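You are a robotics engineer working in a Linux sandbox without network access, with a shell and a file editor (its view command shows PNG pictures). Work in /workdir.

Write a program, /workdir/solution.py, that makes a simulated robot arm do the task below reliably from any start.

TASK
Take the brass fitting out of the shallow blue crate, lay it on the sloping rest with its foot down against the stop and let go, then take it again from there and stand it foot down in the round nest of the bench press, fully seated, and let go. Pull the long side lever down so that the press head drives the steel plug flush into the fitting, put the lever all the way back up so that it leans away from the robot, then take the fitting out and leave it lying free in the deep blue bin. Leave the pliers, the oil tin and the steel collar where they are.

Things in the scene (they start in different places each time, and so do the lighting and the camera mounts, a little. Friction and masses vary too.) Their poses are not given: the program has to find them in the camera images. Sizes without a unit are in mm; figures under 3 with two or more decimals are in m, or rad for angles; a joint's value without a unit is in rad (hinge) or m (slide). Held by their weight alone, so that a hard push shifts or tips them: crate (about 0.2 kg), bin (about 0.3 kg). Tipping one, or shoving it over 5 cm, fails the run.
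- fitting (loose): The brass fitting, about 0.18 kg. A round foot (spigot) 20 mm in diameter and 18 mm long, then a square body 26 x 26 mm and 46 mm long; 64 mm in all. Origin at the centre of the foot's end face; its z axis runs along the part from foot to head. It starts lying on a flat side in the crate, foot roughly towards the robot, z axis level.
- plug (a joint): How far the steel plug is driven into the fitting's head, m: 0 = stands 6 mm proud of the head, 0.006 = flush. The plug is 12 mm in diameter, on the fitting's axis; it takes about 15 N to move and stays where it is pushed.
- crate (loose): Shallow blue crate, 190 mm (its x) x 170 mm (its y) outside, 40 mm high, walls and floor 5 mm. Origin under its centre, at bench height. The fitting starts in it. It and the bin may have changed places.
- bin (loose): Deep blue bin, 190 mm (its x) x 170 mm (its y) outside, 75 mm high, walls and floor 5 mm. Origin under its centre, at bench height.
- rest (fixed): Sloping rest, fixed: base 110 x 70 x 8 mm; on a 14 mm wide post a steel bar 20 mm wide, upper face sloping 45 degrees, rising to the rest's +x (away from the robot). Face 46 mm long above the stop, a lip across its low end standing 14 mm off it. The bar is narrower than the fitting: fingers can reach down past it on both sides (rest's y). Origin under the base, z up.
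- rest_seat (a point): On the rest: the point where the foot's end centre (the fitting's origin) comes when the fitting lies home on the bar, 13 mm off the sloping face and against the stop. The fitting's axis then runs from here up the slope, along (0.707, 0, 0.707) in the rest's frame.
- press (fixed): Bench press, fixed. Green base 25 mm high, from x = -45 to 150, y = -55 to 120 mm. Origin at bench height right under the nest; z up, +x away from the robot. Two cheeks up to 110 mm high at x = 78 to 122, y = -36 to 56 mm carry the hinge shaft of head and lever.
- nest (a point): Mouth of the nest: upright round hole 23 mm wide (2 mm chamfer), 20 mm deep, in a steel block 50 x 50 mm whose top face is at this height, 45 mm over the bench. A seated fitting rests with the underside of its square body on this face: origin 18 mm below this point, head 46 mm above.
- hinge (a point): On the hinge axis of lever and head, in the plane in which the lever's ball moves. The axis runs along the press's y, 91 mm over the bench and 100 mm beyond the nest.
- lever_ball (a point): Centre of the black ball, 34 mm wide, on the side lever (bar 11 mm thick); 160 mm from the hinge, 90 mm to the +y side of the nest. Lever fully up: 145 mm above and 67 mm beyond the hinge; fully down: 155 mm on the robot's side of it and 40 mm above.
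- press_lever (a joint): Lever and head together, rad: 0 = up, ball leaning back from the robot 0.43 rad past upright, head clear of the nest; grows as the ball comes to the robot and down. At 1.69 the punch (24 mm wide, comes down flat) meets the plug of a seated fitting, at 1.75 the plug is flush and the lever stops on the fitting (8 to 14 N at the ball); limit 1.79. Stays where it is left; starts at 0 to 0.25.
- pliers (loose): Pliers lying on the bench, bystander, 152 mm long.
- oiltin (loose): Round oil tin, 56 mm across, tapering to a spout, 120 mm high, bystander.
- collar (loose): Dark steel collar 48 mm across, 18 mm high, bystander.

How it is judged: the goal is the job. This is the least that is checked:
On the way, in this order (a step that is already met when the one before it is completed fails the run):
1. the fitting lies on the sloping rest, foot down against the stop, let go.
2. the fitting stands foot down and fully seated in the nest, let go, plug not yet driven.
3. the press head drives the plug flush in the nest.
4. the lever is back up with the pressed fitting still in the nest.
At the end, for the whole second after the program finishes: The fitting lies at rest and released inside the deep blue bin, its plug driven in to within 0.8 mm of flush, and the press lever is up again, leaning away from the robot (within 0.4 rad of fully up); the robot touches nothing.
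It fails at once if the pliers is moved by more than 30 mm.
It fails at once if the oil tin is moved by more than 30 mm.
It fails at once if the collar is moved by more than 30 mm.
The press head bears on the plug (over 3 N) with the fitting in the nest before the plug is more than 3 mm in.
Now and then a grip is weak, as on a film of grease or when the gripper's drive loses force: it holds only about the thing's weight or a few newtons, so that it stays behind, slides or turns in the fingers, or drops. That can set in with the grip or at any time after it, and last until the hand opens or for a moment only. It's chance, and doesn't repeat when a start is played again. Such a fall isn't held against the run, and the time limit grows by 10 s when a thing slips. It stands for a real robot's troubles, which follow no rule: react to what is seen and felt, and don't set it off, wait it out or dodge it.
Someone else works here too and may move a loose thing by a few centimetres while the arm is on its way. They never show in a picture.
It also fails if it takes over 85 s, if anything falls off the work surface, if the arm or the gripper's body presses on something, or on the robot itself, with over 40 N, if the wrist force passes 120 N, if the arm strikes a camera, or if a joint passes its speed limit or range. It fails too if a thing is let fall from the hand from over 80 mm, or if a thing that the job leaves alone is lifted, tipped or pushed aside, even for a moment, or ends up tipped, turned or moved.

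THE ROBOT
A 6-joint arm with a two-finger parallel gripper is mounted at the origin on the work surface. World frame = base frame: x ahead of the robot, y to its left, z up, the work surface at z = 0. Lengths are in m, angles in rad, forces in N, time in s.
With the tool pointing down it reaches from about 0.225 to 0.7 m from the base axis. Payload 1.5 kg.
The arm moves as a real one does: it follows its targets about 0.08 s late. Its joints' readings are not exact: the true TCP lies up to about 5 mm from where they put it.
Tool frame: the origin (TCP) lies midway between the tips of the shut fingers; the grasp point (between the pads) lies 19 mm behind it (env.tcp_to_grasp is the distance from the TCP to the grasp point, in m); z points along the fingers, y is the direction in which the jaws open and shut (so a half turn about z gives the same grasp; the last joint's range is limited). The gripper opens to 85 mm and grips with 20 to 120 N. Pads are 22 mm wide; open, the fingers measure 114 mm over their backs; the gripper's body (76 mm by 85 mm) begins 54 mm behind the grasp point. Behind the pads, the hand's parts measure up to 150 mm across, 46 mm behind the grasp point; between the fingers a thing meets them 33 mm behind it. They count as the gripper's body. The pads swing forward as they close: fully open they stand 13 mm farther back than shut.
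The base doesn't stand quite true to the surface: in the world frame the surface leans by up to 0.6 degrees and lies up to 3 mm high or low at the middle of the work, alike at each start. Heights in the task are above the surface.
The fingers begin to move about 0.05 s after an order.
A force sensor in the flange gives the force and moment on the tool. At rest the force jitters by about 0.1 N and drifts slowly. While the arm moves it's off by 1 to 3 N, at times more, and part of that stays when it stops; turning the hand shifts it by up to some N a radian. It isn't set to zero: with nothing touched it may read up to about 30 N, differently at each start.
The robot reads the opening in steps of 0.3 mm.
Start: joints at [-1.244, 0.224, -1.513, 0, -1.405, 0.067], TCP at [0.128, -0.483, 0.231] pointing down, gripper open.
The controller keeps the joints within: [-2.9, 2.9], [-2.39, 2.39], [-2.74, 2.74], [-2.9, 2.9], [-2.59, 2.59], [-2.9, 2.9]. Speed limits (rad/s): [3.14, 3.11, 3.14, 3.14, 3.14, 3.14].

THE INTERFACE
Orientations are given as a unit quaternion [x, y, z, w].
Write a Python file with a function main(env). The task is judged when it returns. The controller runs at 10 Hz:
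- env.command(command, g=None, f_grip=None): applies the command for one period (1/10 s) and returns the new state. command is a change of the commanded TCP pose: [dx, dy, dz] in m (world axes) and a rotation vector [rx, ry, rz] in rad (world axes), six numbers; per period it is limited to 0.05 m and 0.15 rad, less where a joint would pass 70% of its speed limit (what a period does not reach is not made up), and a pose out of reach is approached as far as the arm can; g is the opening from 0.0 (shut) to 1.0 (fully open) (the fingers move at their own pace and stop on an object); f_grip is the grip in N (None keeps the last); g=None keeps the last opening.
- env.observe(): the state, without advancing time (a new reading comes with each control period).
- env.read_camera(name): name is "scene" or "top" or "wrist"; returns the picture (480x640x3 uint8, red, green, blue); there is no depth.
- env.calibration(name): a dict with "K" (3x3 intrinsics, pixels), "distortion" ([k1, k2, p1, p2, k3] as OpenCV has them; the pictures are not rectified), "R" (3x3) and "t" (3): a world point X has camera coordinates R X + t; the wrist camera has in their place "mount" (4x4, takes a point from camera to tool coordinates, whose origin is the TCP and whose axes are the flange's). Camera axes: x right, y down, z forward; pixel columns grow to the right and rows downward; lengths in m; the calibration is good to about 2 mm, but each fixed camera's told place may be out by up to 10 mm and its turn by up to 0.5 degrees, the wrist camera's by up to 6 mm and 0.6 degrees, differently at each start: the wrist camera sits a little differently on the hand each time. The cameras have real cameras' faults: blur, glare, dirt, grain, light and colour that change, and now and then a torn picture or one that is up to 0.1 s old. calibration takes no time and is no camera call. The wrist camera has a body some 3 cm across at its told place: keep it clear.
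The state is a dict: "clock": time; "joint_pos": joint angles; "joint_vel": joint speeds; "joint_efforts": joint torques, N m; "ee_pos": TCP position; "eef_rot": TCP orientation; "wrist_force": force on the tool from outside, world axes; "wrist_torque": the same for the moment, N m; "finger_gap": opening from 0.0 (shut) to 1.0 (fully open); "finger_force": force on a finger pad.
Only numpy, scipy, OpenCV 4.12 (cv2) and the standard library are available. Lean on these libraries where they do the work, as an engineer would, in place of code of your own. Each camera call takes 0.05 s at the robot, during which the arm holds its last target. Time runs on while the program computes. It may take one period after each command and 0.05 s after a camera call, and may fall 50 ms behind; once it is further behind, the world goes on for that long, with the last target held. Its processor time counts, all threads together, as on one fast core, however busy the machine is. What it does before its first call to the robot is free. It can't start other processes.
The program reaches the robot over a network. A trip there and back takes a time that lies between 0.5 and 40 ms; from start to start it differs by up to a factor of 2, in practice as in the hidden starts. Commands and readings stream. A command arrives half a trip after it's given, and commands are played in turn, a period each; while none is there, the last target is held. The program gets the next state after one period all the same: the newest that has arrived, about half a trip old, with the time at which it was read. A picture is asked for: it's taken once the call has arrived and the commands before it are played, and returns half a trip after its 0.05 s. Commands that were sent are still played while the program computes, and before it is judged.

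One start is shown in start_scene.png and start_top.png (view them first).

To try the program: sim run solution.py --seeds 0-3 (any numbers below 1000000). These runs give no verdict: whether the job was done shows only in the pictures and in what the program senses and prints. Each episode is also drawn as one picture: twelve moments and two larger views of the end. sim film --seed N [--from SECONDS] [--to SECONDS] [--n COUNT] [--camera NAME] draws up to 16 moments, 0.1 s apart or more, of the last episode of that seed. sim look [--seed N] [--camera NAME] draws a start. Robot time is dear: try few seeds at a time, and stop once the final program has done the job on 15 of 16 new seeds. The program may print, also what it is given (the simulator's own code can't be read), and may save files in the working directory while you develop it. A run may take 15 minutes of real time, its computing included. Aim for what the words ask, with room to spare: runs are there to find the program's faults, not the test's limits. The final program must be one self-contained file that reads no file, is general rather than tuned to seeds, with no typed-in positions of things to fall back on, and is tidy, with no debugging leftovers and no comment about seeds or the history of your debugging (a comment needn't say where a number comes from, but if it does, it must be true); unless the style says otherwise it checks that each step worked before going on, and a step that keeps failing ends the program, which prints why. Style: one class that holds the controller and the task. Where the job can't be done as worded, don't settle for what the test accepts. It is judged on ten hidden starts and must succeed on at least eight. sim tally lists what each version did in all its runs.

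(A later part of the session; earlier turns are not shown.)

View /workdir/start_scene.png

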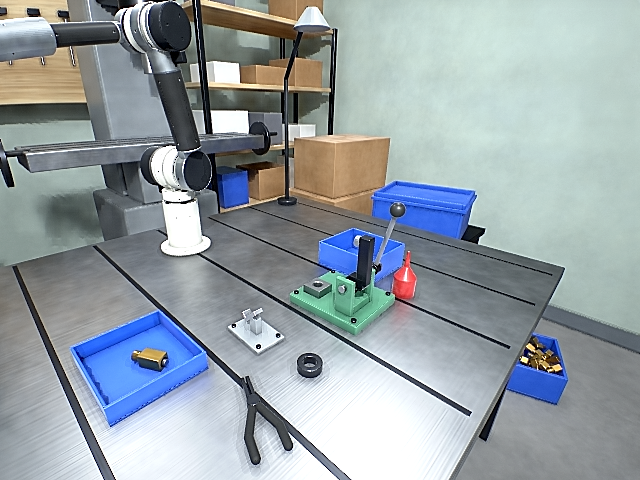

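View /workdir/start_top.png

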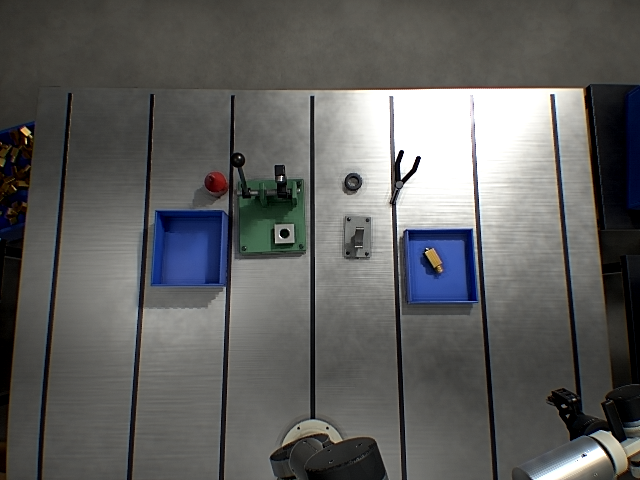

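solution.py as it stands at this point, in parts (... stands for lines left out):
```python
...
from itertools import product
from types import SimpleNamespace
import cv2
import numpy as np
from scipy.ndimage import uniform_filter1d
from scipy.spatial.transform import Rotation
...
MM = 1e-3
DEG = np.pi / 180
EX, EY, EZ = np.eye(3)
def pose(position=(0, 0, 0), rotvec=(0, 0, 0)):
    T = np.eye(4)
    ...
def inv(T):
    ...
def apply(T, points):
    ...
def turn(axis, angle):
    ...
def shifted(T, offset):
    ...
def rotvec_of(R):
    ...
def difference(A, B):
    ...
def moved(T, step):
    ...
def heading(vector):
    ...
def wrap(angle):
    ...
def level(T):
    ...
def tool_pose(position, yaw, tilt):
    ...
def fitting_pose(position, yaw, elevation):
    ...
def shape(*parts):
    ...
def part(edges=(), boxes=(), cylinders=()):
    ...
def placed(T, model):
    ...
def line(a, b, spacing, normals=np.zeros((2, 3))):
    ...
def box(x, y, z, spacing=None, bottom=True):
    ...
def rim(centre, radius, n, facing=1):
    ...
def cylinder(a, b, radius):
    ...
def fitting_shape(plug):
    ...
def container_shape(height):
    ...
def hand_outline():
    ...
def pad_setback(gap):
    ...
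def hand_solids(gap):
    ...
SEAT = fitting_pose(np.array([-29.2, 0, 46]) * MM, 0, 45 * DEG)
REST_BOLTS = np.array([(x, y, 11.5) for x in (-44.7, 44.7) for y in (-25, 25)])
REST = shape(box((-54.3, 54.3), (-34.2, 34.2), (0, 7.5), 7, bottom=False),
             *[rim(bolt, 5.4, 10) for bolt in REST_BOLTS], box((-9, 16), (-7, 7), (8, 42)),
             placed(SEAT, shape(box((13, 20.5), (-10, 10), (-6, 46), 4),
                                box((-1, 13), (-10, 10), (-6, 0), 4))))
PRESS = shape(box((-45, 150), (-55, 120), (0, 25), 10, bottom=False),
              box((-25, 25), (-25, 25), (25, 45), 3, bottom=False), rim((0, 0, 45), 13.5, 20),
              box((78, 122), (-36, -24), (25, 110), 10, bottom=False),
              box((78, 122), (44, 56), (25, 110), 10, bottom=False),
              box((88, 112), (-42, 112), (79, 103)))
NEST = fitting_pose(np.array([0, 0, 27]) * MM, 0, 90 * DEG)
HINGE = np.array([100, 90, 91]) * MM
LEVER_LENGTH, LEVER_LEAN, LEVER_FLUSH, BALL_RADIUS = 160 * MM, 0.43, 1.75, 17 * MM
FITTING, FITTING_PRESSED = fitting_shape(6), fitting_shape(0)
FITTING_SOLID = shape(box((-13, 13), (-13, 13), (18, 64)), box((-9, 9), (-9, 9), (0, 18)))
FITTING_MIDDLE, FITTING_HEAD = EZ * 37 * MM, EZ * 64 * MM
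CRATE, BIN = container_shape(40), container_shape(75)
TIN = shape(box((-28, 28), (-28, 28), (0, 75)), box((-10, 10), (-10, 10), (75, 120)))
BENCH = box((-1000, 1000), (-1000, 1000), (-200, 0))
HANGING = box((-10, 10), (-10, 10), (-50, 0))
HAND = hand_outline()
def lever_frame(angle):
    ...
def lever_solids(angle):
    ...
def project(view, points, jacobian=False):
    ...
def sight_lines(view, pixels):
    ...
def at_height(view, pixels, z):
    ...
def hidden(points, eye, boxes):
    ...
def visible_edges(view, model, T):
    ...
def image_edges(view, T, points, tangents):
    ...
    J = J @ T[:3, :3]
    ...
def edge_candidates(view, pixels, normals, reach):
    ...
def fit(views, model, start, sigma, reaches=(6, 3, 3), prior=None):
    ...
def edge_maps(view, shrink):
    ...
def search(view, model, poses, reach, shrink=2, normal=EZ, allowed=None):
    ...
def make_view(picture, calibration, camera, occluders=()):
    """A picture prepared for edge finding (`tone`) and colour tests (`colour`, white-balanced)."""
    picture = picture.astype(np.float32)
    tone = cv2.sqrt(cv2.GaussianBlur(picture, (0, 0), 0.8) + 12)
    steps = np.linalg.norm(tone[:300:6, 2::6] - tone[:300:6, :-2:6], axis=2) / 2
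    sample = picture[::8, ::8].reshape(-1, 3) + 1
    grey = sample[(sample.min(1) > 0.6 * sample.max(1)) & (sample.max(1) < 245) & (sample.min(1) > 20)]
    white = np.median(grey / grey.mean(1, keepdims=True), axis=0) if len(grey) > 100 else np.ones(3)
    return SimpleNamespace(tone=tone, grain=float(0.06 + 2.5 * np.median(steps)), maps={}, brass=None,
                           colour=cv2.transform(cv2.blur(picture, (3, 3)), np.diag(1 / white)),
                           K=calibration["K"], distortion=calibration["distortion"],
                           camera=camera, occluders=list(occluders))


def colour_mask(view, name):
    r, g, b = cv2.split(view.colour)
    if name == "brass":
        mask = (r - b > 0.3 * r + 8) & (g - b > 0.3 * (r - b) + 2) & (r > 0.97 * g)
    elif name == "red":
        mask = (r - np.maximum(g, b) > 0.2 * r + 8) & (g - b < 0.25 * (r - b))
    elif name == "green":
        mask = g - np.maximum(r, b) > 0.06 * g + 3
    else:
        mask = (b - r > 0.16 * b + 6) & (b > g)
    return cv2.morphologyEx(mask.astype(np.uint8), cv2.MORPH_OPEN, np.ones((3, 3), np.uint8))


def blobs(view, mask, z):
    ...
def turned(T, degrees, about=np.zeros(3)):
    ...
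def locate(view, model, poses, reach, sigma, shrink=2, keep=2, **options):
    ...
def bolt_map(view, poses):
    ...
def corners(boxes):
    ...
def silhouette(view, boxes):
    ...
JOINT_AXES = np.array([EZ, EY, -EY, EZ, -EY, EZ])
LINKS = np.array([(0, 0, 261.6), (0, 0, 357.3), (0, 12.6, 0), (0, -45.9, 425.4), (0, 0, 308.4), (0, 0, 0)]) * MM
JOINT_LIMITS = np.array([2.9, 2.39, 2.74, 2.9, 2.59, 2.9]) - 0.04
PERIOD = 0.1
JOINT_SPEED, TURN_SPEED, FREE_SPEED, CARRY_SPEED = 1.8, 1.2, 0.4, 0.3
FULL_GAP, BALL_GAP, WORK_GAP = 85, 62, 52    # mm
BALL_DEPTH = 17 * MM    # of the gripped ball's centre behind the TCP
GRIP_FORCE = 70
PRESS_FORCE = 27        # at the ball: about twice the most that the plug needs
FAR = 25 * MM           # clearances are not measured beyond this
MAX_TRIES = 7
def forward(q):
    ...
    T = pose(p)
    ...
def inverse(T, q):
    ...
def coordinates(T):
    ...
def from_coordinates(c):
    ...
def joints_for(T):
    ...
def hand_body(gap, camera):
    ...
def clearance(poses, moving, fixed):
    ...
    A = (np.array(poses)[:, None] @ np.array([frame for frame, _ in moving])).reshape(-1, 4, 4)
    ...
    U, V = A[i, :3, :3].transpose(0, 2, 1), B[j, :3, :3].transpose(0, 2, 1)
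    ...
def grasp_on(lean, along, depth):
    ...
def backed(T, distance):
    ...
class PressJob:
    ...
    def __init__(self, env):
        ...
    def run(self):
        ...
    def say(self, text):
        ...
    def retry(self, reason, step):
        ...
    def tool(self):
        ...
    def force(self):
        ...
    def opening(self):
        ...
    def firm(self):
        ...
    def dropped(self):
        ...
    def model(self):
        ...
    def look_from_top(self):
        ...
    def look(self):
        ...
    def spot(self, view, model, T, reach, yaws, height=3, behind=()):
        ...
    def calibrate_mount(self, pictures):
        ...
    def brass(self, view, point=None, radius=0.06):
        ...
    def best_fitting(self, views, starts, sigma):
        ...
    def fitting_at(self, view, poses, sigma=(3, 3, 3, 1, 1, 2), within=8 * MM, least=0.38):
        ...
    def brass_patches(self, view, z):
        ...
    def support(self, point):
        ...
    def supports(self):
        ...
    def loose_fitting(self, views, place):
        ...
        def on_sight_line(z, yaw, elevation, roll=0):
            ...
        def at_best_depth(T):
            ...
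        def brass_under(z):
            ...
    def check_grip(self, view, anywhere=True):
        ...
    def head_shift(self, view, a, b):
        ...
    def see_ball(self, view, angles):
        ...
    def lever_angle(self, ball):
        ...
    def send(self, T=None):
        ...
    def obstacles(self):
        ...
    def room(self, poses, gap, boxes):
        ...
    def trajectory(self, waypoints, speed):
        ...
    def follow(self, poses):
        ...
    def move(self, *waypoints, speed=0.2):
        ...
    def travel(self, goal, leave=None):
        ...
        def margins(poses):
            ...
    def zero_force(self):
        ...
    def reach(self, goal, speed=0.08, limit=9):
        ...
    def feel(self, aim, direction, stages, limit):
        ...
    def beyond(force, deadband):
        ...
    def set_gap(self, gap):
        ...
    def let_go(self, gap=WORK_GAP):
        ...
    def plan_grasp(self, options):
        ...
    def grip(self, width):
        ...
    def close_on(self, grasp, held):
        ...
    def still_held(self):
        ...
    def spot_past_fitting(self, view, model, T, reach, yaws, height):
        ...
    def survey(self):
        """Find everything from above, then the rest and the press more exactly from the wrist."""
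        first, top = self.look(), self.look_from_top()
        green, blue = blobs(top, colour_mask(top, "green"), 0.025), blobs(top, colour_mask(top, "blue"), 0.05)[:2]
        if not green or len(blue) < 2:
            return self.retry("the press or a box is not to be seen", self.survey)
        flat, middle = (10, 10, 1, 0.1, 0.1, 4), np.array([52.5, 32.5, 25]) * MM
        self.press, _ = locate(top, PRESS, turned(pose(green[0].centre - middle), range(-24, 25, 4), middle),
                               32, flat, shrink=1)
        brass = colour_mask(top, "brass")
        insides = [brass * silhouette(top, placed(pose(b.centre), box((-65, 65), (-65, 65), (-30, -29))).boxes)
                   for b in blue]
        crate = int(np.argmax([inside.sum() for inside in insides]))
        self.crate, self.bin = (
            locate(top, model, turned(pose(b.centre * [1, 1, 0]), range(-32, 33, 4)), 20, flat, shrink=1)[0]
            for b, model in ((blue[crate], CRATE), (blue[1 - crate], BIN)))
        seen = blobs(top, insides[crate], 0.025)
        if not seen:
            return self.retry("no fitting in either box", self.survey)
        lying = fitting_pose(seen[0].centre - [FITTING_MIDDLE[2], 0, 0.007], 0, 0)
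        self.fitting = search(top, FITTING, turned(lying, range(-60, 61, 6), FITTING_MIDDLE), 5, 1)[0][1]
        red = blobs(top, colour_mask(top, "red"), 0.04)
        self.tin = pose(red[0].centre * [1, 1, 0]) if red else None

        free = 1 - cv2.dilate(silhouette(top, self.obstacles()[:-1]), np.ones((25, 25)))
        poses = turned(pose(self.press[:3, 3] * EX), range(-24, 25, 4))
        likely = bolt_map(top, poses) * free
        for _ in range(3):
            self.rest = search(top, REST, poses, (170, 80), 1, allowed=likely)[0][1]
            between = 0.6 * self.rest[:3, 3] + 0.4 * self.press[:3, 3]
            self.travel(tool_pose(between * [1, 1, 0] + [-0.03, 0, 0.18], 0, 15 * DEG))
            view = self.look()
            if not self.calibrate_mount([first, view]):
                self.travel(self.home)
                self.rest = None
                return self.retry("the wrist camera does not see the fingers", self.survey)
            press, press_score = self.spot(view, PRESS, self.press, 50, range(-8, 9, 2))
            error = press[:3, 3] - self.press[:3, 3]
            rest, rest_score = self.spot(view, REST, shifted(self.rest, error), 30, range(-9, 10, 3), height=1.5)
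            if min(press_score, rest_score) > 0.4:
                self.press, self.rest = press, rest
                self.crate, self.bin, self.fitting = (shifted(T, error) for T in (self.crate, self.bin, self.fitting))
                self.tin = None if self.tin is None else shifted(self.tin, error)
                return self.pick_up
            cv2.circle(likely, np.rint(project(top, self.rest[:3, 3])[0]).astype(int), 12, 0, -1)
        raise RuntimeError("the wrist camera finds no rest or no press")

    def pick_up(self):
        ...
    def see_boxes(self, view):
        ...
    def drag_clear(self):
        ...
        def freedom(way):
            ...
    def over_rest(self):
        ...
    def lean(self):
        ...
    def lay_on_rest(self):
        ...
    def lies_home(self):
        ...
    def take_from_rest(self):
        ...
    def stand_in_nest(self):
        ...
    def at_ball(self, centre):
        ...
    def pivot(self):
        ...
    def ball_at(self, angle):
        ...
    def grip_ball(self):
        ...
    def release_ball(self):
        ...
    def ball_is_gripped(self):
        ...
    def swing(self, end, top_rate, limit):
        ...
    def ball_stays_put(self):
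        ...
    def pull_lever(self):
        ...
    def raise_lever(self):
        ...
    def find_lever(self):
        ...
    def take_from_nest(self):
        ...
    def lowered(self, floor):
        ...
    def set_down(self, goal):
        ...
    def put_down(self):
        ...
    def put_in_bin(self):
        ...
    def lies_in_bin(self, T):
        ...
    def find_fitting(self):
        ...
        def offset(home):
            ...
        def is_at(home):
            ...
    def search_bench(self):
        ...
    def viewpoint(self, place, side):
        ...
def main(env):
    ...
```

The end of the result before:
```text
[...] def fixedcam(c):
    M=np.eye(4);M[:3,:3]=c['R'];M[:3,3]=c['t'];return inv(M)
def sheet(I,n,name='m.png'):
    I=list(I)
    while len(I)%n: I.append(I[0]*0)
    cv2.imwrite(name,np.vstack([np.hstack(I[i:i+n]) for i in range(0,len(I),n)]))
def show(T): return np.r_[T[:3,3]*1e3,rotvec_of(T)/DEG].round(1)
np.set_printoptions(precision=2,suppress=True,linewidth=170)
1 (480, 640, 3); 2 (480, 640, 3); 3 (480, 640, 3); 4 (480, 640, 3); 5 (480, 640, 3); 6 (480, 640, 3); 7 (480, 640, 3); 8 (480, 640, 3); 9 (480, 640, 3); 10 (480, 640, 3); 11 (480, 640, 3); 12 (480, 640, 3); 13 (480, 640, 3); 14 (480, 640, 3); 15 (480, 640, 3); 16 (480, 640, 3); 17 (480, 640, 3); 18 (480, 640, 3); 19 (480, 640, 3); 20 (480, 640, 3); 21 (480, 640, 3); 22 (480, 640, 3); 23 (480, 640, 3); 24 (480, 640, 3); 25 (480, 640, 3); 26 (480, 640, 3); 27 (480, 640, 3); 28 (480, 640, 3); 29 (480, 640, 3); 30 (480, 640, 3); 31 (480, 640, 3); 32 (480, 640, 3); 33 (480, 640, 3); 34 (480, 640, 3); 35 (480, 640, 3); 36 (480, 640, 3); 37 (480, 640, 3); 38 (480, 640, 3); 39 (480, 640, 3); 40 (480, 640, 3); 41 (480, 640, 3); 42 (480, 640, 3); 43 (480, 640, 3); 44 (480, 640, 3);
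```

```bash
cd /workdir && cat dev/t3.py; cat dev/rec.py | head -40; ls data | head -40
```

```text
exec(open('dev/part1.py').read());exec(open('dev/util.py').read())
log,sh,cal=pickle.load(open('data/p1.pkl','rb'));c=cal['top'];out=[]
for i in list(range(1,7))+list(range(9,45)):
    im=cv2.imread(f'pics/look_{i}.png')[...,::-1].copy();t=time.time()
    v=make_view(im,c,fixedcam(c));I=canvas(im[120:340,130:510],1,1)
    g=blobs(v,colour_mask(v,'green'),.025);bl=blobs(v,colour_mask(v,'blue'),.05);br=blobs(v,colour_mask(v,'brass'),.025);rd=blobs(v,colour_mask(v,'red'),.04)
    mid=np.array([52.5,32.5,25])*MM
    p,ps=locate(v,PRESS,turned(pose(g[0].centre-mid),range(-20,21,4),mid),16,(10,10,1,.1,.1,4),shrink=1)
    cs=[max((locate(v,m,turned(pose(b.centre*[1,1,0]),range(-30,31,4)),20,(10,10,1,.1,.1,4),shrink=1) for m in [M]),key=lambda r:r[1]) for b in bl[:2] for M in (CRATE,BIN)]
    free=1-cv2.dilate(silhouette(v,placed(p,PRESS).boxes+placed(cs[0][0],BIN).boxes+placed(cs[2][0],BIN).boxes),np.ones((25,25)))
    ps_=turned(pose(p[:3,3]*[1,0,0]),range(-24,25,4))
    r=search(v,REST,ps_,(170,80),1,allowed=bolt_map(v,ps_)*free)
    print('   ',[round(c_[1],2) for c_ in cs],end='')
    R,rs=fit([v],REST,r[0][1],(5,5,1,.1,.1,3),(2,2))
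    print(i,[int(b.area/100) for b in g[:2]],[int(b.area/100) for b in bl[:3]],[int(b.area) for b in br[:3]],[int(b.area) for b in rd[:2]],show(p)[[0,1,5]],round(ps,2),show(R)[[0,1,5]],round(r[0][0],2),round(max([s for s,T in r if np.linalg.norm(T[:3,3]-R[:3,3])>.02]+[0]),2),round(time.time()-t,2))
    o=np.array([130,120]);draw(I,v,PRESS,p,o=o);draw(I,v,REST,R,o=o)
    for b in br[:1]+rd[:1]: cv2.drawContours(I,[b.contour-o],0,(0,255,255))
    draw(I,v,BIN,cs[1][0],(0,255,0),o=o);draw(I,v,CRATE,cs[2][0],(0,255,0),o=o)
    out.append(I)
sheet(out,6)

import pickle,time,traceback,os
class Rec:
    def __init__(s,env): s.env=env;s.log=[];s.shots=[];s.tcp_to_grasp=env.tcp_to_grasp;s.job=None;s.nextdump=83.5;s.name=None
    def dump(s):
        if s.name is None:
            n=len([f for f in os.listdir('data') if f.startswith('r')]);print('log',n);s.name=f"data/r{n}_{int(abs(s.env.calibration('top')['t'][0])*1e6)}.pkl"
        pickle.dump((s.log,s.shots,s.job.calibration),open(s.name,'wb'))
    def calibration(s,n): return s.env.calibration(n)
    def observe(s): return s.env.observe()
    def command(s,c,g=None,f=None):
        g=HOOK(s,g)
        st=s.env.command(c,g,f)
        if st['clock']>s.nextdump: s.nextdump+=9.9;s.dump()
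        s.log.append((st,s.job.target.copy(),s.job.force_zero.copy(),g));return st
    def read_camera(s,n):
        im=s.env.read_camera(n);j=s.job
        s.shots.append(dict(cam=n,im=im,st=s.env.observe(),step=s.step,job={k:v for k,v in vars(j).items() if k not in('env','say')},fits=[]));return im
def HOOK(s,g): return g
_fit=fit;REC=None
def fit(views,model,*a,**k):
    r=_fit(views,model,*a,**k)
    nm=[n for n in('FITTING','FITTING_PRESSED','REST','PRESS','BIN','CRATE','HAND') if globals()[n] is model]
    REC.shots[-1]['fits'].append((nm[0] if nm else 'BALL',r[0],r[1]));return r
def main(env):
    global REC
    r=REC=Rec(env);r.step='';j=r.job=PressJob(r);say=j.say
    def s2(t):
        if not t.startswith(' '): r.step=t
        say(t)
    j.say=s2
    try: j.run()
    except Exception: print(traceback.format_exc())
    r.dump()
p1.pkl
r0_24184.pkl
r10_15909.pkl
r11_4174.pkl
r12_11554.pkl
r13_14142.pkl
r14_22661.pkl
r15_7750.pkl
r16_17048.pkl
r17_4324.pkl
r1_16555.pkl
r2_3897.pkl
r3_16555.pkl
r4_4075.pkl
r5_9707.pkl
r6_18873.pkl
r7_690.pkl
r8_23407.pkl
r9_19630.pkl
```

```bash
cd /workdir && cat > dev/t10.py <<'EOF'
exec(open('solution.py').read());exec(open('dev/util.py').read())
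import glob
log,sh,cal=pickle.load(open('data/p1.pkl','rb'));c=cal['top'];out=[]
for f in [f'pics/look_{i}.png' for i in list(range(1,7))+list(range(9,45))]+sorted(glob.glob('tops/*')):
    im=cv2.imread(f)[...,::-1].copy()
    top=make_view(im,c,fixedcam(c));blue=blobs(top, colour_mask(top, "blue"), 0.05)[:2]
    r,g,b=cv2.split(top.colour);row=[]
    sil=[silhouette(top, placed(pose(x.centre), box((-65, 65), (-65, 65), (-30, -29))).boxes) for x in blue]
    op=lambda m:cv2.morphologyEx(m.astype(np.uint8), cv2.MORPH_OPEN, np.ones((3, 3), np.uint8))
    for m in (colour_mask(top,'brass'),op(r>b),op(r>.95*b)):
        row.append(sorted(int((m*s).sum()) for s in sil))
    print(f,[int(x.area/100) for x in blue],row,[round(float(np.percentile((r/b)[s>0],80)),2) for s in sil])
EOF
python3 dev/t10.py
```

```text
pics/look_1.png [364, 344] [[0, 149], [0, 235], [0, 237]] [0.46, 0.41]
pics/look_2.png [376, 332] [[0, 183], [0, 283], [0, 285]] [0.39, 0.24]
pics/look_3.png [370, 280] [[0, 169], [0, 273], [0, 277]] [0.27, 0.58]
pics/look_4.png [372, 332] [[0, 163], [0, 238], [0, 242]] [0.36, 0.43]
pics/look_5.png [377, 343] [[0, 168], [0, 269], [0, 275]] [0.3, 0.62]
pics/look_6.png [381, 332] [[0, 157], [0, 254], [0, 259]] [0.32, 0.46]
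pics/look_9.png [380, 349] [[0, 147], [0, 231], [0, 245]] [0.33, 0.37]
pics/look_10.png [390, 322] [[0, 181], [0, 261], [0, 268]] [0.27, 0.42]
pics/look_11.png [366, 331] [[0, 109], [0, 253], [0, 263]] [0.47, 0.56]
pics/look_12.png [373, 333] [[0, 195], [0, 259], [0, 263]] [0.29, 0.4]
pics/look_13.png [365, 314] [[0, 79], [0, 212], [0, 229]] [0.53, 0.71]
pics/look_14.png [355, 350] [[0, 185], [0, 274], [0, 278]] [0.33, 0.49]
pics/look_15.png [362, 319] [[0, 131], [0, 284], [0, 300]] [0.33, 0.81]
pics/look_16.png [362, 356] [[0, 187], [0, 273], [0, 277]] [0.48, 0.46]
pics/look_17.png [374, 321] [[0, 149], [0, 279], [0, 287]] [0.3, 0.6]
pics/look_18.png [361, 344] [[0, 163], [0, 253], [0, 256]] [0.57, 0.24]
pics/look_19.png [376, 345] [[0, 188], [0, 267], [0, 268]] [0.51, 0.38]
pics/look_20.png [362, 338] [[0, 73], [0, 204], [0, 213]] [0.46, 0.51]
pics/look_21.png [346, 331] [[0, 170], [0, 270], [0, 271]] [0.27, 0.72]
pics/look_22.png [364, 351] [[0, 175], [0, 249], [0, 252]] [0.3, 0.3]
pics/look_23.png [381, 340] [[0, 170], [0, 252], [0, 259]] [0.42, 0.39]
pics/look_24.png [394, 353] [[0, 187], [0, 272], [0, 278]] [0.28, 0.38]
pics/look_25.png [377, 283] [[0, 163], [0, 254], [0, 255]] [0.43, 0.56]
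pics/look_26.png [369, 339] [[0, 87], [0, 296], [0, 299]] [0.26, 0.64]
pics/look_27.png [359, 323] [[0, 168], [0, 273], [0, 279]] [0.47, 0.53]
pics/look_28.png [377, 324] [[0, 180], [0, 246], [0, 252]] [0.35, 0.47]
pics/look_29.png [363, 337] [[0, 180], [0, 267], [0, 270]] [0.33, 0.47]
pics/look_30.png [363, 328] [[0, 151], [0, 249], [0, 257]] [0.32, 0.46]
pics/look_31.png [358, 350] [[0, 200], [0, 294], [0, 295]] [0.44, 0.26]
pics/look_32.png [381, 334] [[0, 159], [0, 295], [0, 299]] [0.25, 0.59]
pics/look_33.png [360, 350] [[0, 153], [0, 229], [0, 234]] [0.29, 0.3]
pics/look_34.png [381, 208] [[0, 96], [0, 356], [0, 413]] [0.3, 0.88]
pics/look_35.png [388, 358] [[0, 167], [0, 252], [0, 259]] [0.38, 0.36]
pics/look_36.png [374, 329] [[0, 136], [0, 252], [0, 261]] [0.36, 0.39]
pics/look_37.png [388, 357] [[0, 153], [0, 233], [0, 241]] [0.37, 0.38]
pics/look_38.png [387, 330] [[0, 164], [0, 244], [0, 249]] [0.43, 0.41]
pics/look_39.png [388, 293] [[0, 157], [0, 274], [0, 290]] [0.28, 0.71]
pics/look_40.png [382, 328] [[0, 170], [0, 256], [0, 264]] [0.4, 0.45]
pics/look_41.png [336, 330] [[0, 183], [0, 261], [0, 269]] [0.4, 0.51]
pics/look_42.png [372, 332] [[0, 154], [0, 276], [0, 281]] [0.29, 0.62]
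pics/look_43.png [388, 342] [[0, 139], [0, 243], [0, 246]] [0.38, 0.49]
pics/look_44.png [397, 336] [[0, 151], [0, 232], [0, 242]] [0.38, 0.41]
tops/s102.png [372, 314] [[0, 58], [0, 270], [0, 284]] [0.33, 0.69]
tops/s200.png [380, 331] [[0, 148], [0, 233], [0, 237]] [0.35, 0.41]
tops/s201.png [386, 331] [[0, 173], [0, 259], [0, 262]] [0.25, 0.41]
tops/s202.png [384, 340] [[0, 184], [0, 269], [0, 276]] [0.34, 0.37]
tops/s203.png [401, 347] [[0, 167], [0, 245], [0, 252]] [0.31, 0.41]
tops/s204.png [379, 348] [[0, 165], [0, 260], [0, 262]] [0.39, 0.37]
tops/s205.png [361, 336] [[0, 168], [0, 254], [0, 266]] [0.43, 0.41]
tops/s206.png [369, 333] [[0, 160], [0, 244], [0, 253]] [0.34, 0.42]
tops/s207.png [379, 333] [[0, 154], [0, 245], [0, 252]] [0.39, 0.42]
tops/s208.png [416, 344] [[0, 157], [0, 243], [0, 253]] [0.24, 0.36]
tops/s209.png [390, 349] [[0, 145], [0, 225], [0, 238]] [0.28, 0.34]
tops/s210.png [375, 349] [[0, 177], [0, 279], [0, 281]] [0.28, 0.36]
tops/s211.png [377, 335] [[0, 120], [0, 237], [0, 247]] [0.51, 0.52]
tops/s212.png [390, 338] [[0, 98], [0, 273], [0, 282]] [0.22, 0.52]
tops/s213.png [845, 354] [[0, 0], [0, 0], [0, 0]] [0.8, 0.29]
tops/s214.png [398, 335] [[0, 134], [0, 253], [0, 265]] [0.28, 0.5]
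tops/s215.png [359, 335] [[0, 151], [0, 238], [0, 242]] [0.45, 0.33]
tops/s216.png [360, 342] [[0, 167], [0, 252], [0, 256]] [0.46, 0.31]
tops/s217.png [397, 344] [[0, 121], [0, 247], [0, 257]] [0.22, 0.56]
tops/s218.png [334, 288] [[0, 159], [0, 265], [0, 272]] [0.51, 0.71]
tops/s219.png [375, 360] [[0, 165], [0, 250], [0, 254]] [0.38, 0.31]
tops/s220.png [358, 341] [[0, 168], [0, 242], [0, 248]] [0.3, 0.19]
tops/s221.png [364, 330] [[0, 181], [0, 270], [0, 279]] [0.68, 0.3]
tops/s222.png [383, 296] [[0, 192], [0, 280], [0, 289]] [0.25, 0.54]
tops/s223.png [366, 320] [[0, 0], [0, 266], [0, 278]] [0.32, 0.69]
tops/s224.png [373, 344] [[0, 118], [0, 241], [0, 245]] [0.37, 0.43]
tops/s225.png [382, 337] [[0, 140], [0, 252], [0, 255]] [0.45, 0.55]
tops/s226.png [383, 339] [[0, 158], [0, 255], [0, 262]] [0.19, 0.32]
tops/s227.png [367, 350] [[0, 160], [0, 257], [0, 265]] [0.4, 0.42]
tops/s228.png [383, 336] [[0, 68], [0, 278], [0, 311]] [0.52, 0.75]
tops/s229.png [369, 345] [[0, 203], [0, 289], [0, 295]] [0.39, 0.45]
tops/s230.png [350, 350] [[0, 171], [0, 259], [0, 263]] [0.3, 0.43]
tops/s231.png [373, 339] [[0, 116], [0, 226], [0, 239]] [0.43, 0.46]
tops/s232.png [359, 349] [[0, 170], [0, 263], [0, 269]] [0.36, 0.32]
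tops/s233.png [364, 337] [[0, 107], [0, 263], [0, 275]] [0.43, 0.52]
tops/s234.png [386, 341] [[0, 161], [0, 245], [0, 248]] [0.28, 0.34]
tops/s235.png [370, 334] [[0, 122], [0, 253], [0, 262]] [0.25, 0.55]
tops/s236.png [376, 338] [[0, 160], [0, 256], [0, 262]] [0.39, 0.47]
tops/s237.png [397, 345] [[0, 21], [0, 250], [0, 262]] [0.47, 0.58]
tops/s238.png [363, 344] [[0, 141], [0, 247], [0, 257]] [0.66, 0.53]
tops/s239.png [399, 336] [[0, 0], [0, 240], [0, 254]] [0.38, 0.68]
tops/s240.png [364, 340] [[0, 185], [0, 264], [0, 271]] [0.31, 0.39]
tops/s241.png [376, 145] [[0, 142], [0, 359], [0, 409]] [0.37, 0.87]
tops/s242.png [379, 334] [[0, 173], [0, 274], [0, 287]] [0.27, 0.56]
tops/s243.png [348, 343] [[0, 168], [0, 267], [0, 272]] [0.42, 0.64]
tops/s244.png [370, 332] [[0, 70], [0, 280], [0, 287]] [0.3, 0.59]
tops/s245.png [362, 348] [[0, 182], [0, 263], [0, 267]] [0.33, 0.39]
tops/s246.png [384, 346] [[0, 152], [0, 247], [0, 258]] [0.29, 0.36]
tops/s247.png [389, 351] [[0, 163], [0, 262], [0, 272]] [0.39, 0.45]
tops/s248.png [357, 313] [[0, 154], [0, 260], [2, 266]] [0.43, 0.53]
tops/s249.png [365, 352] [[0, 162], [0, 263], [0, 270]] [0.41, 0.3]
tops/s250.png [414, 345] [[0, 166], [0, 245], [0, 251]] [0.37, 0.37]
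tops/s251.png [396, 338] [[0, 164], [0, 263], [0, 269]] [0.23, 0.45]
tops/s252.png [391, 341] [[0, 170], [0, 258], [0, 263]] [0.34, 0.43]
tops/s253.png [372, 320] [[0, 167], [0, 256], [0, 268]] [0.36, 0.49]
tops/s254.png [383, 333] [[0, 167], [0, 266], [0, 270]] [0.29, 0.55]
tops/s255.png [378, 319] [[0, 166], [0, 257], [0, 263]] [0.36, 0.56]
tops/s256.png [379, 331] [[0, 85], [0, 269], [0, 278]] [0.36, 0.55]
tops/s257.png [363, 338] [[0, 180], [0, 277], [0, 281]] [0.27, 0.5]
tops/s258.png [1889, 374] [[0, 0], [0, 0], [0, 0]] [0.77, 0.25]
tops/s259.png [385, 340] [[0, 155], [0, 242], [0, 244]] [0.37, 0.35]
/workdir/dev/t10.py:12: RuntimeWarning: divide by zero encountered in divide
  print(f,[int(x.area/100) for x in blue],row,[round(float(np.percentile((r/b)[s>0],80)),2) for s in sil])
/workdir/dev/t10.py:12: RuntimeWarning: invalid value encountered in divide
  print(f,[int(x.area/100) for x in blue],row,[round(float(np.percentile((r/b)[s>0],80)),2) for s in sil])
```

```bash
cd /workdir && cat > dev/t11.py <<'EOF'
exec(open('solution.py').read());exec(open('dev/util.py').read())
import sys
log,sh,cal=pickle.load(open('data/p1.pkl','rb'));c=cal['top'];out=[]
for f in sys.argv[1:]:
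    im=cv2.imread(f)[...,::-1].copy()
    top=make_view(im,c,fixedcam(c));m=colour_mask(top,'blue')
    I=im[...,::-1].copy()
    for b in blobs(top,m,.05)[:3]: cv2.drawContours(I,[b.contour],0,(0,255,255))
    for b in blobs(top,colour_mask(top,'green'),.05)[:1]: cv2.drawContours(I,[b.contour],0,(0,0,255))
    print(f,np.median(im.reshape(-1,3),axis=0),top.colour[240,320]/cv2.blur(im,(3,3))[240,320])
    out.append(I)
sheet(out,3)
EOF
python3 dev/t11.py tops/s213.png tops/s258.png tops/s241.png pics/look_34.png tops/s223.png tops/s239.png
```

View /workdir/m.png

```text
tops/s213.png [94. 83. 76.] [0.9  1.   1.12]
tops/s258.png [109. 100.  85.] [0.9  0.97 1.17]
tops/s241.png [86. 92. 94.] [1.04 0.98 0.98]
pics/look_34.png [89. 88. 86.] [0.97 0.99 1.03]
tops/s223.png [98. 98. 96.] [0.98 0.99 1.02]
tops/s239.png [161. 160. 156.] [0.99 1.   1.01]
```

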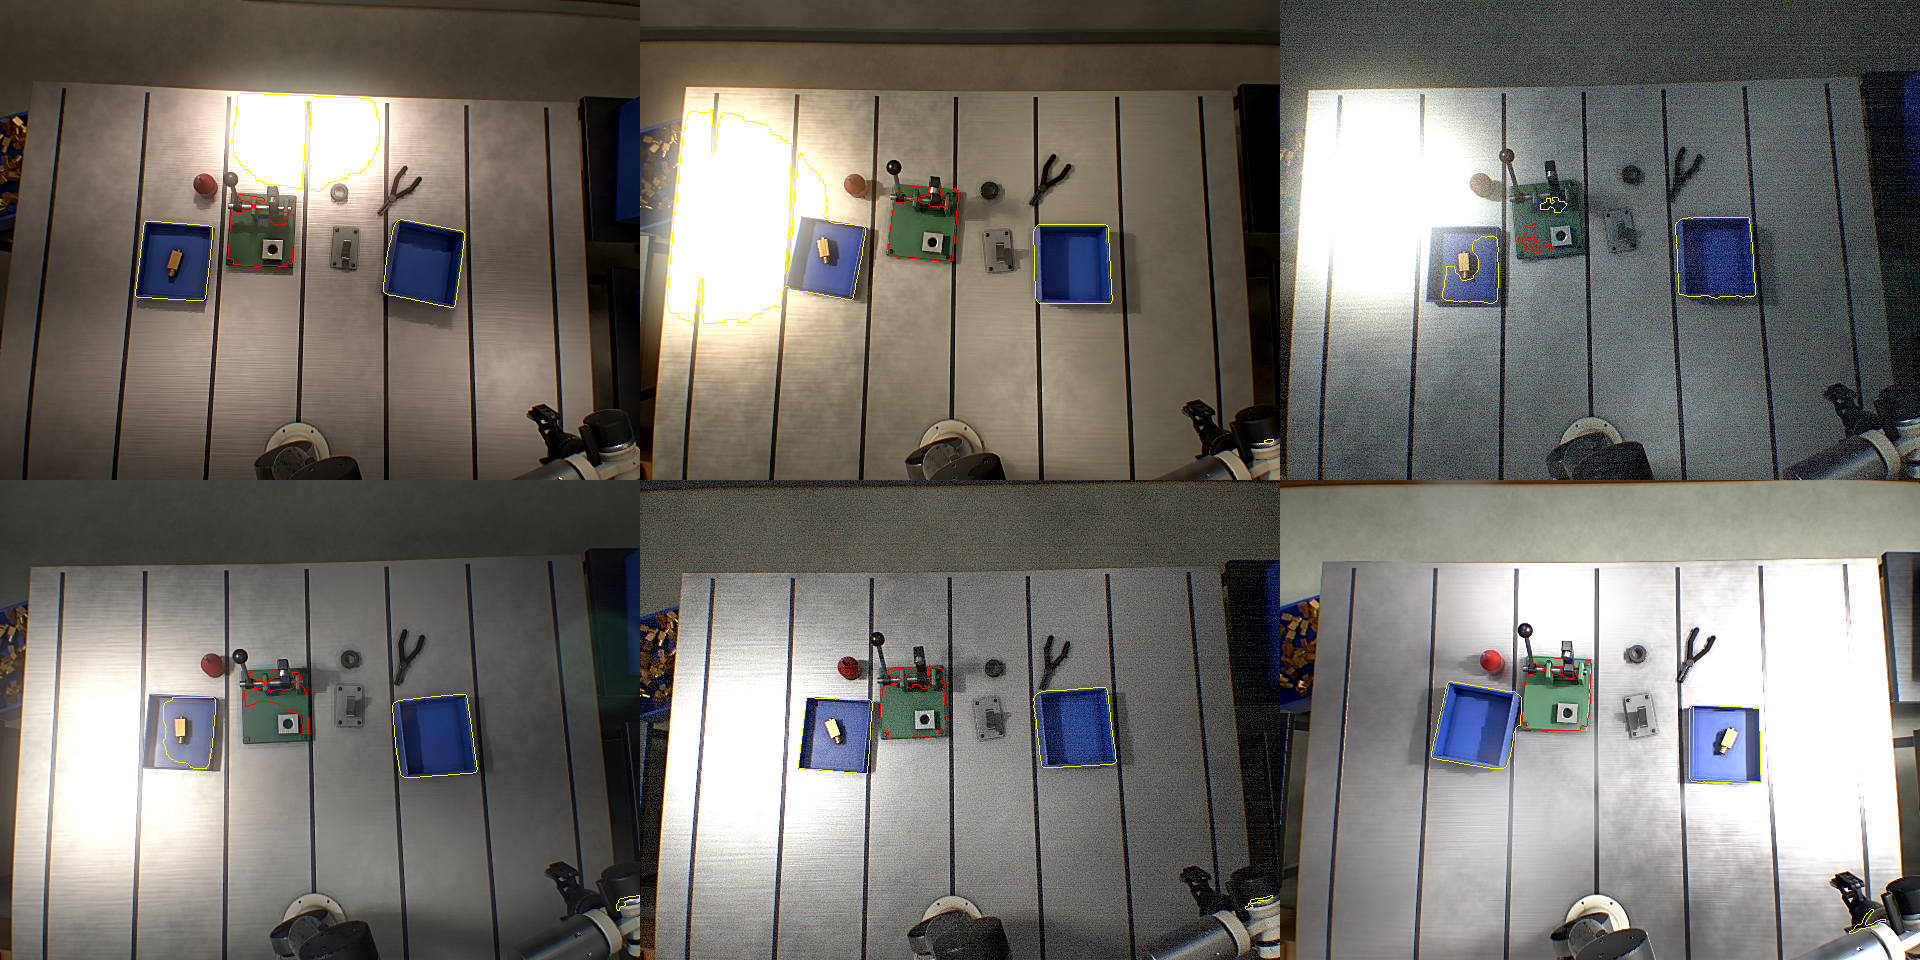

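```bash
cd /workdir && for s in $(seq 260 379); do p=$(sim look --seed $s --camera top | awk '{print $2}'); mv $p tops/s$s.png; done
python3 - <<'EOF'
s=open('solution.py').read()
def sub(a,b):
    global s
    assert s.count(a)==1,(s.count(a),a)
    s=s.replace(a,b)
sub('''    return SimpleNamespace(tone=tone, grain=float(0.06 + 2.5 * np.median(steps)), maps={}, brass=None,
                           colour=cv2.transform(cv2.blur(picture, (3, 3)), np.diag(1 / white)),
                           K=calibration["K"], distortion=calibration["distortion"],
''','''    colour = cv2.transform(cv2.blur(picture, (3, 3)), np.diag(1 / white))
    colour = np.minimum(colour, float(255 / white.max()))    # keeps burnt-out glare white
    return SimpleNamespace(tone=tone, grain=float(0.06 + 2.5 * np.median(steps)), maps={}, brass=None,
                           colour=colour, K=calibration["K"], distortion=calibration["distortion"],
''')
sub('''    elif name == "red":
''','''    elif name == "not blue":
        mask = r > 0.98 * b
    elif name == "red":
''')
sub('''        brass = colour_mask(top, "brass")
        insides = [brass * silhouette''','''        brass = colour_mask(top, "not blue")    # glare can bleach it to white
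        insides = [brass * silhouette''')
open('solution.py','w').write(s)
EOF
cat > dev/t12.py <<'EOF'
exec(open('solution.py').read());exec(open('dev/util.py').read())
import glob,sys
from multiprocessing import Pool
log,sh,cal=pickle.load(open('data/r17_4324.pkl','rb'))
st=log[0][0]
class Env:
    tcp_to_grasp=.019
    def calibration(s,n): return cal[n]
    def observe(s): return st
    def read_camera(s,n): return s.im
    def command(s,*a): return st
class Stop(Exception): pass
_loc=locate
def one(f):
    global locate
    sc=[]
    def locate(*a,**k):
        r=_loc(*a,**k);sc.append(r[1]);return r
    e=Env();e.im=cv2.imread(f)[...,::-1].copy();j=PressJob(e);j.say=lambda t:None
    def tr(*a): raise Stop
    j.travel=tr;t=time.process_time()
    try: j.survey();ok=0
    except Stop: ok=1
    t=time.process_time()-t
    v=j.look_from_top();o=np.array([120,130]);I=canvas(e.im[130:330,120:520],1,1)
    for T,m,c in((j.press,PRESS,(0,0,255)),(j.rest,REST,(0,0,255)),(j.crate,CRATE,(0,255,255)),(j.bin,BIN,(0,255,0)),(j.fitting,FITTING,(255,0,255))):
        if T is not None: draw(I,v,m,T,c,o=o)
    if j.tin is not None: cv2.circle(I,tuple((project(v,j.tin[:3,3]+[0,0,.04])[0]-o).astype(int)),4,(255,255,0),-1)
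    cv2.putText(I,f[-8:-4],(2,14),0,.5,(0,128,255),2)
    row=None
    if ok:
        fs=fit([v],FITTING,j.fitting,(2,2,1,1,1,2),(2,2))[1];rs=fit([v],REST,j.rest,(2,2,1,.1,.1,2),(2,2))[1]
        row=np.r_[sc,fs,rs,j.tin is not None,apply(inv(j.crate),apply(j.fitting,FITTING_MIDDLE))[:2]*1e3,heading(j.fitting[:3,2])/DEG,show(j.press)[[0,1,5]],(j.rest-j.press)[:2,3]*1e3,t]
    return f,row,I
F=sorted(glob.glob('tops/*'))+[f'pics/look_{i}.png' for i in list(range(1,7))+list(range(9,45))]
R=Pool(8).map(one,F)
print('failed',[f for f,r,I in R if r is None]);A=np.array([r for f,r,I in R if r is not None]);G=[x for x in R if x[1] is not None]
print('press crate bin fit rest tin | fx fy fyaw | px py pyaw | rx ry | t');print(np.percentile(A,[0,2,10,50,90,98,100],axis=0))
pick=[]
for k in range(6): pick+=list(np.argsort(A[:,k])[:4])
for k in range(6,14): pick+=[np.argmin(A[:,k]),np.argmax(A[:,k])]
pick=list(dict.fromkeys(pick))
for i in pick: print(G[i][0][-8:-4],A[i])
sheet([I for f,r,I in R if r is None]+[G[i][2] for i in pick],5)
EOF
python3 dev/t12.py
```

View /workdir/m.png

```text
failed ['tops/s347.png']
press crate bin fit rest tin | fx fy fyaw | px py pyaw | rx ry | t
[[   0.7     0.55    0.56    0.48    0.44    0.     -8.94  -28.54  -42.    488.3    30.3    -8.    -33.71 -208.91    0.16]
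 [   0.71    0.59    0.59    0.64    0.54    0.     -7.56  -24.19  -30.    494.3    34.87   -6.72  -27.19 -196.11    0.17]
 [   0.77    0.65    0.63    0.69    0.64    1.     -3.17  -16.65  -24.    502.87   44.62   -4.59  -17.42 -187.07    0.17]
 [   0.81    0.74    0.73    0.75    0.71    1.      8.59    1.32    0.    532.5    63.7     0.     12.39 -169.54    0.18]
 [   0.85    0.82    0.81    0.81    0.78    1.     19.52   18.08   24.    559.4    86.94    4.8    37.82 -154.02    0.19]
 [   0.88    0.84    0.88    0.85    0.8     1.     24.25   28.09   30.    573.74   97.76    6.36   55.69 -145.8     0.23]
 [   0.89    0.87    0.93    0.86    0.83    1.     46.58   38.6    36.    580.9   100.8     7.1    58.54 -142.73    0.26]]
s211 [   0.7     0.68    0.7     0.78    0.5     1.      9.45    2.11    0.    578.3    76.9    -6.2    -7.43 -190.33    0.18]
s202 [   0.7     0.69    0.79    0.7     0.61    1.     18.6    -9.73    6.    515.4    94.1    -4.4     5.73 -183.05    0.18]
s376 [   0.7     0.64    0.6     0.74    0.7     1.      0.34   -5.9    -6.    510.5    54.9     4.1    24.34 -183.17    0.17]
ok_6 [   0.71    0.73    0.65    0.72    0.56    1.     -6.75  -27.44  -30.    507.7    87.      1.     47.8  -173.49    0.19]
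s373 [   0.8     0.55    0.7     0.64    0.66    1.     22.38    5.68    6.    546.1    81.4     5.3   -15.33 -176.      0.18]
k_18 [   0.76    0.56    0.71    0.71    0.6     1.     16.8   -16.05  -18.    497.1    45.2     6.4    39.93 -150.04    0.18]
s346 [   0.79    0.58    0.62    0.66    0.55    1.      3.11    2.11    0.    576.2    55.6    -3.6   -28.72 -153.03    0.17]
k_27 [   0.78    0.58    0.61    0.72    0.63    1.      3.43  -28.54  -12.    561.8    60.1     0.7    16.55 -176.15    0.19]
s291 [   0.84    0.72    0.56    0.71    0.65    1.     13.1    -5.19  -24.    552.8    66.6    -3.5    -2.03 -182.19    0.18]
ok_5 [   0.8     0.74    0.57    0.76    0.68    1.     19.83    1.46    0.    533.9    78.8     1.6    34.86 -163.      0.19]
s367 [   0.87    0.74    0.57    0.77    0.7     1.      7.51   -8.92  -12.    530.5    70.4     3.2    29.45 -149.24    0.18]
k_15 [   0.85    0.74    0.57    0.7     0.58    1.     18.51   12.25  -18.    517.9    72.8    -1.7    29.5  -170.      0.18]
s216 [   0.85    0.73    0.77    0.48    0.7     1.     -8.94   -7.2     6.    555.9    59.1    -1.5    19.07 -156.52    0.19]
k_39 [   0.75    0.82    0.59    0.58    0.81    1.      6.37   -7.81  -30.    528.3    34.7     1.5   -15.05 -155.09    0.17]
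s236 [   0.89    0.78    0.77    0.61    0.69    1.     21.36  -16.86    6.    563.1    80.2    -1.    -10.05 -185.33    0.17]
s241 [   0.74    0.67    0.7     0.62    0.54    0.      3.12    1.61   12.    552.8    76.8     6.9    21.62 -155.75    0.25]
s246 [   0.74    0.59    0.6     0.71    0.44    1.     -3.19    5.02   18.    517.5    42.9    -3.9    11.13 -155.44    0.19]
s273 [   0.77    0.72    0.7     0.69    0.49    1.     14.45    0.75    6.    532.6    78.5    -3.3    34.88 -178.37    0.18]
k_11 [   0.82    0.74    0.61    0.73    0.51    1.      3.6    16.33  -18.    532.8    62.2    -0.5    21.6  -148.93    0.2 ]
s222 [   0.77    0.81    0.72    0.8     0.65    0.      8.32   -6.32    6.    510.     59.6     2.2     0.71 -179.89    0.19]
s238 [   0.78    0.78    0.83    0.83    0.72    0.      2.69   17.32   24.    558.1    71.5    -7.3     8.45 -168.82    0.18]
s268 [   0.82    0.69    0.76    0.71    0.76    0.      4.09  -20.81  -24.    530.4    69.3    -2.2     5.85 -176.72    0.18]
s327 [   0.85    0.71    0.75    0.85    0.74    1.     46.58   17.88   12.    537.5    79.      4.8    11.02 -165.75    0.18]
k_26 [   0.86    0.69    0.63    0.7     0.66    1.     23.35   38.6    24.    519.1    46.8     0.7    -7.2  -159.19    0.18]
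s209 [   0.82    0.79    0.8     0.71    0.72    1.      3.17   -1.99  -42.    504.4    30.3    -2.8    24.26 -145.52    0.17]
s301 [   0.8     0.61    0.76    0.7     0.6     1.      8.53   12.47   36.    506.6    58.8     0.5    24.16 -155.72    0.18]
s204 [   0.81    0.75    0.78    0.74    0.69    1.     15.61  -19.66  -30.    488.3    82.9     0.2    13.63 -184.75    0.19]
s378 [   0.8     0.67    0.81    0.8     0.65    1.     13.93   19.37   12.    580.9    35.3    -0.9   -31.27 -156.4     0.17]
k_23 [   0.82    0.74    0.8     0.84    0.73    1.      9.75    5.39   18.    500.6   100.8     0.2    13.48 -176.61    0.18]
s208 [   0.79    0.74    0.77    0.71    0.67    1.     -7.6   -20.37  -24.    542.7    77.8    -8.      8.29 -146.2     0.18]
s360 [   0.83    0.83    0.7     0.85    0.71    1.     14.16  -18.72  -18.    540.5    54.7     7.1    37.83 -186.45    0.19]
s248 [   0.84    0.82    0.93    0.82    0.69    1.      5.79  -10.31   -6.    559.4    46.5     4.3   -33.71 -154.04    0.22]
s203 [   0.79    0.82    0.89    0.84    0.7     1.     15.68   -3.14    0.    501.9    76.1     3.5    58.54 -189.      0.19]
s372 [   0.76    0.76    0.8     0.84    0.73    1.     -1.9     6.32  -12.    527.7    96.1     1.9    21.69 -208.91    0.18]
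s257 [   0.83    0.76    0.67    0.65    0.66    1.     -3.04   18.11   30.    518.6    61.4    -0.4    16.22 -142.73    0.19]
```

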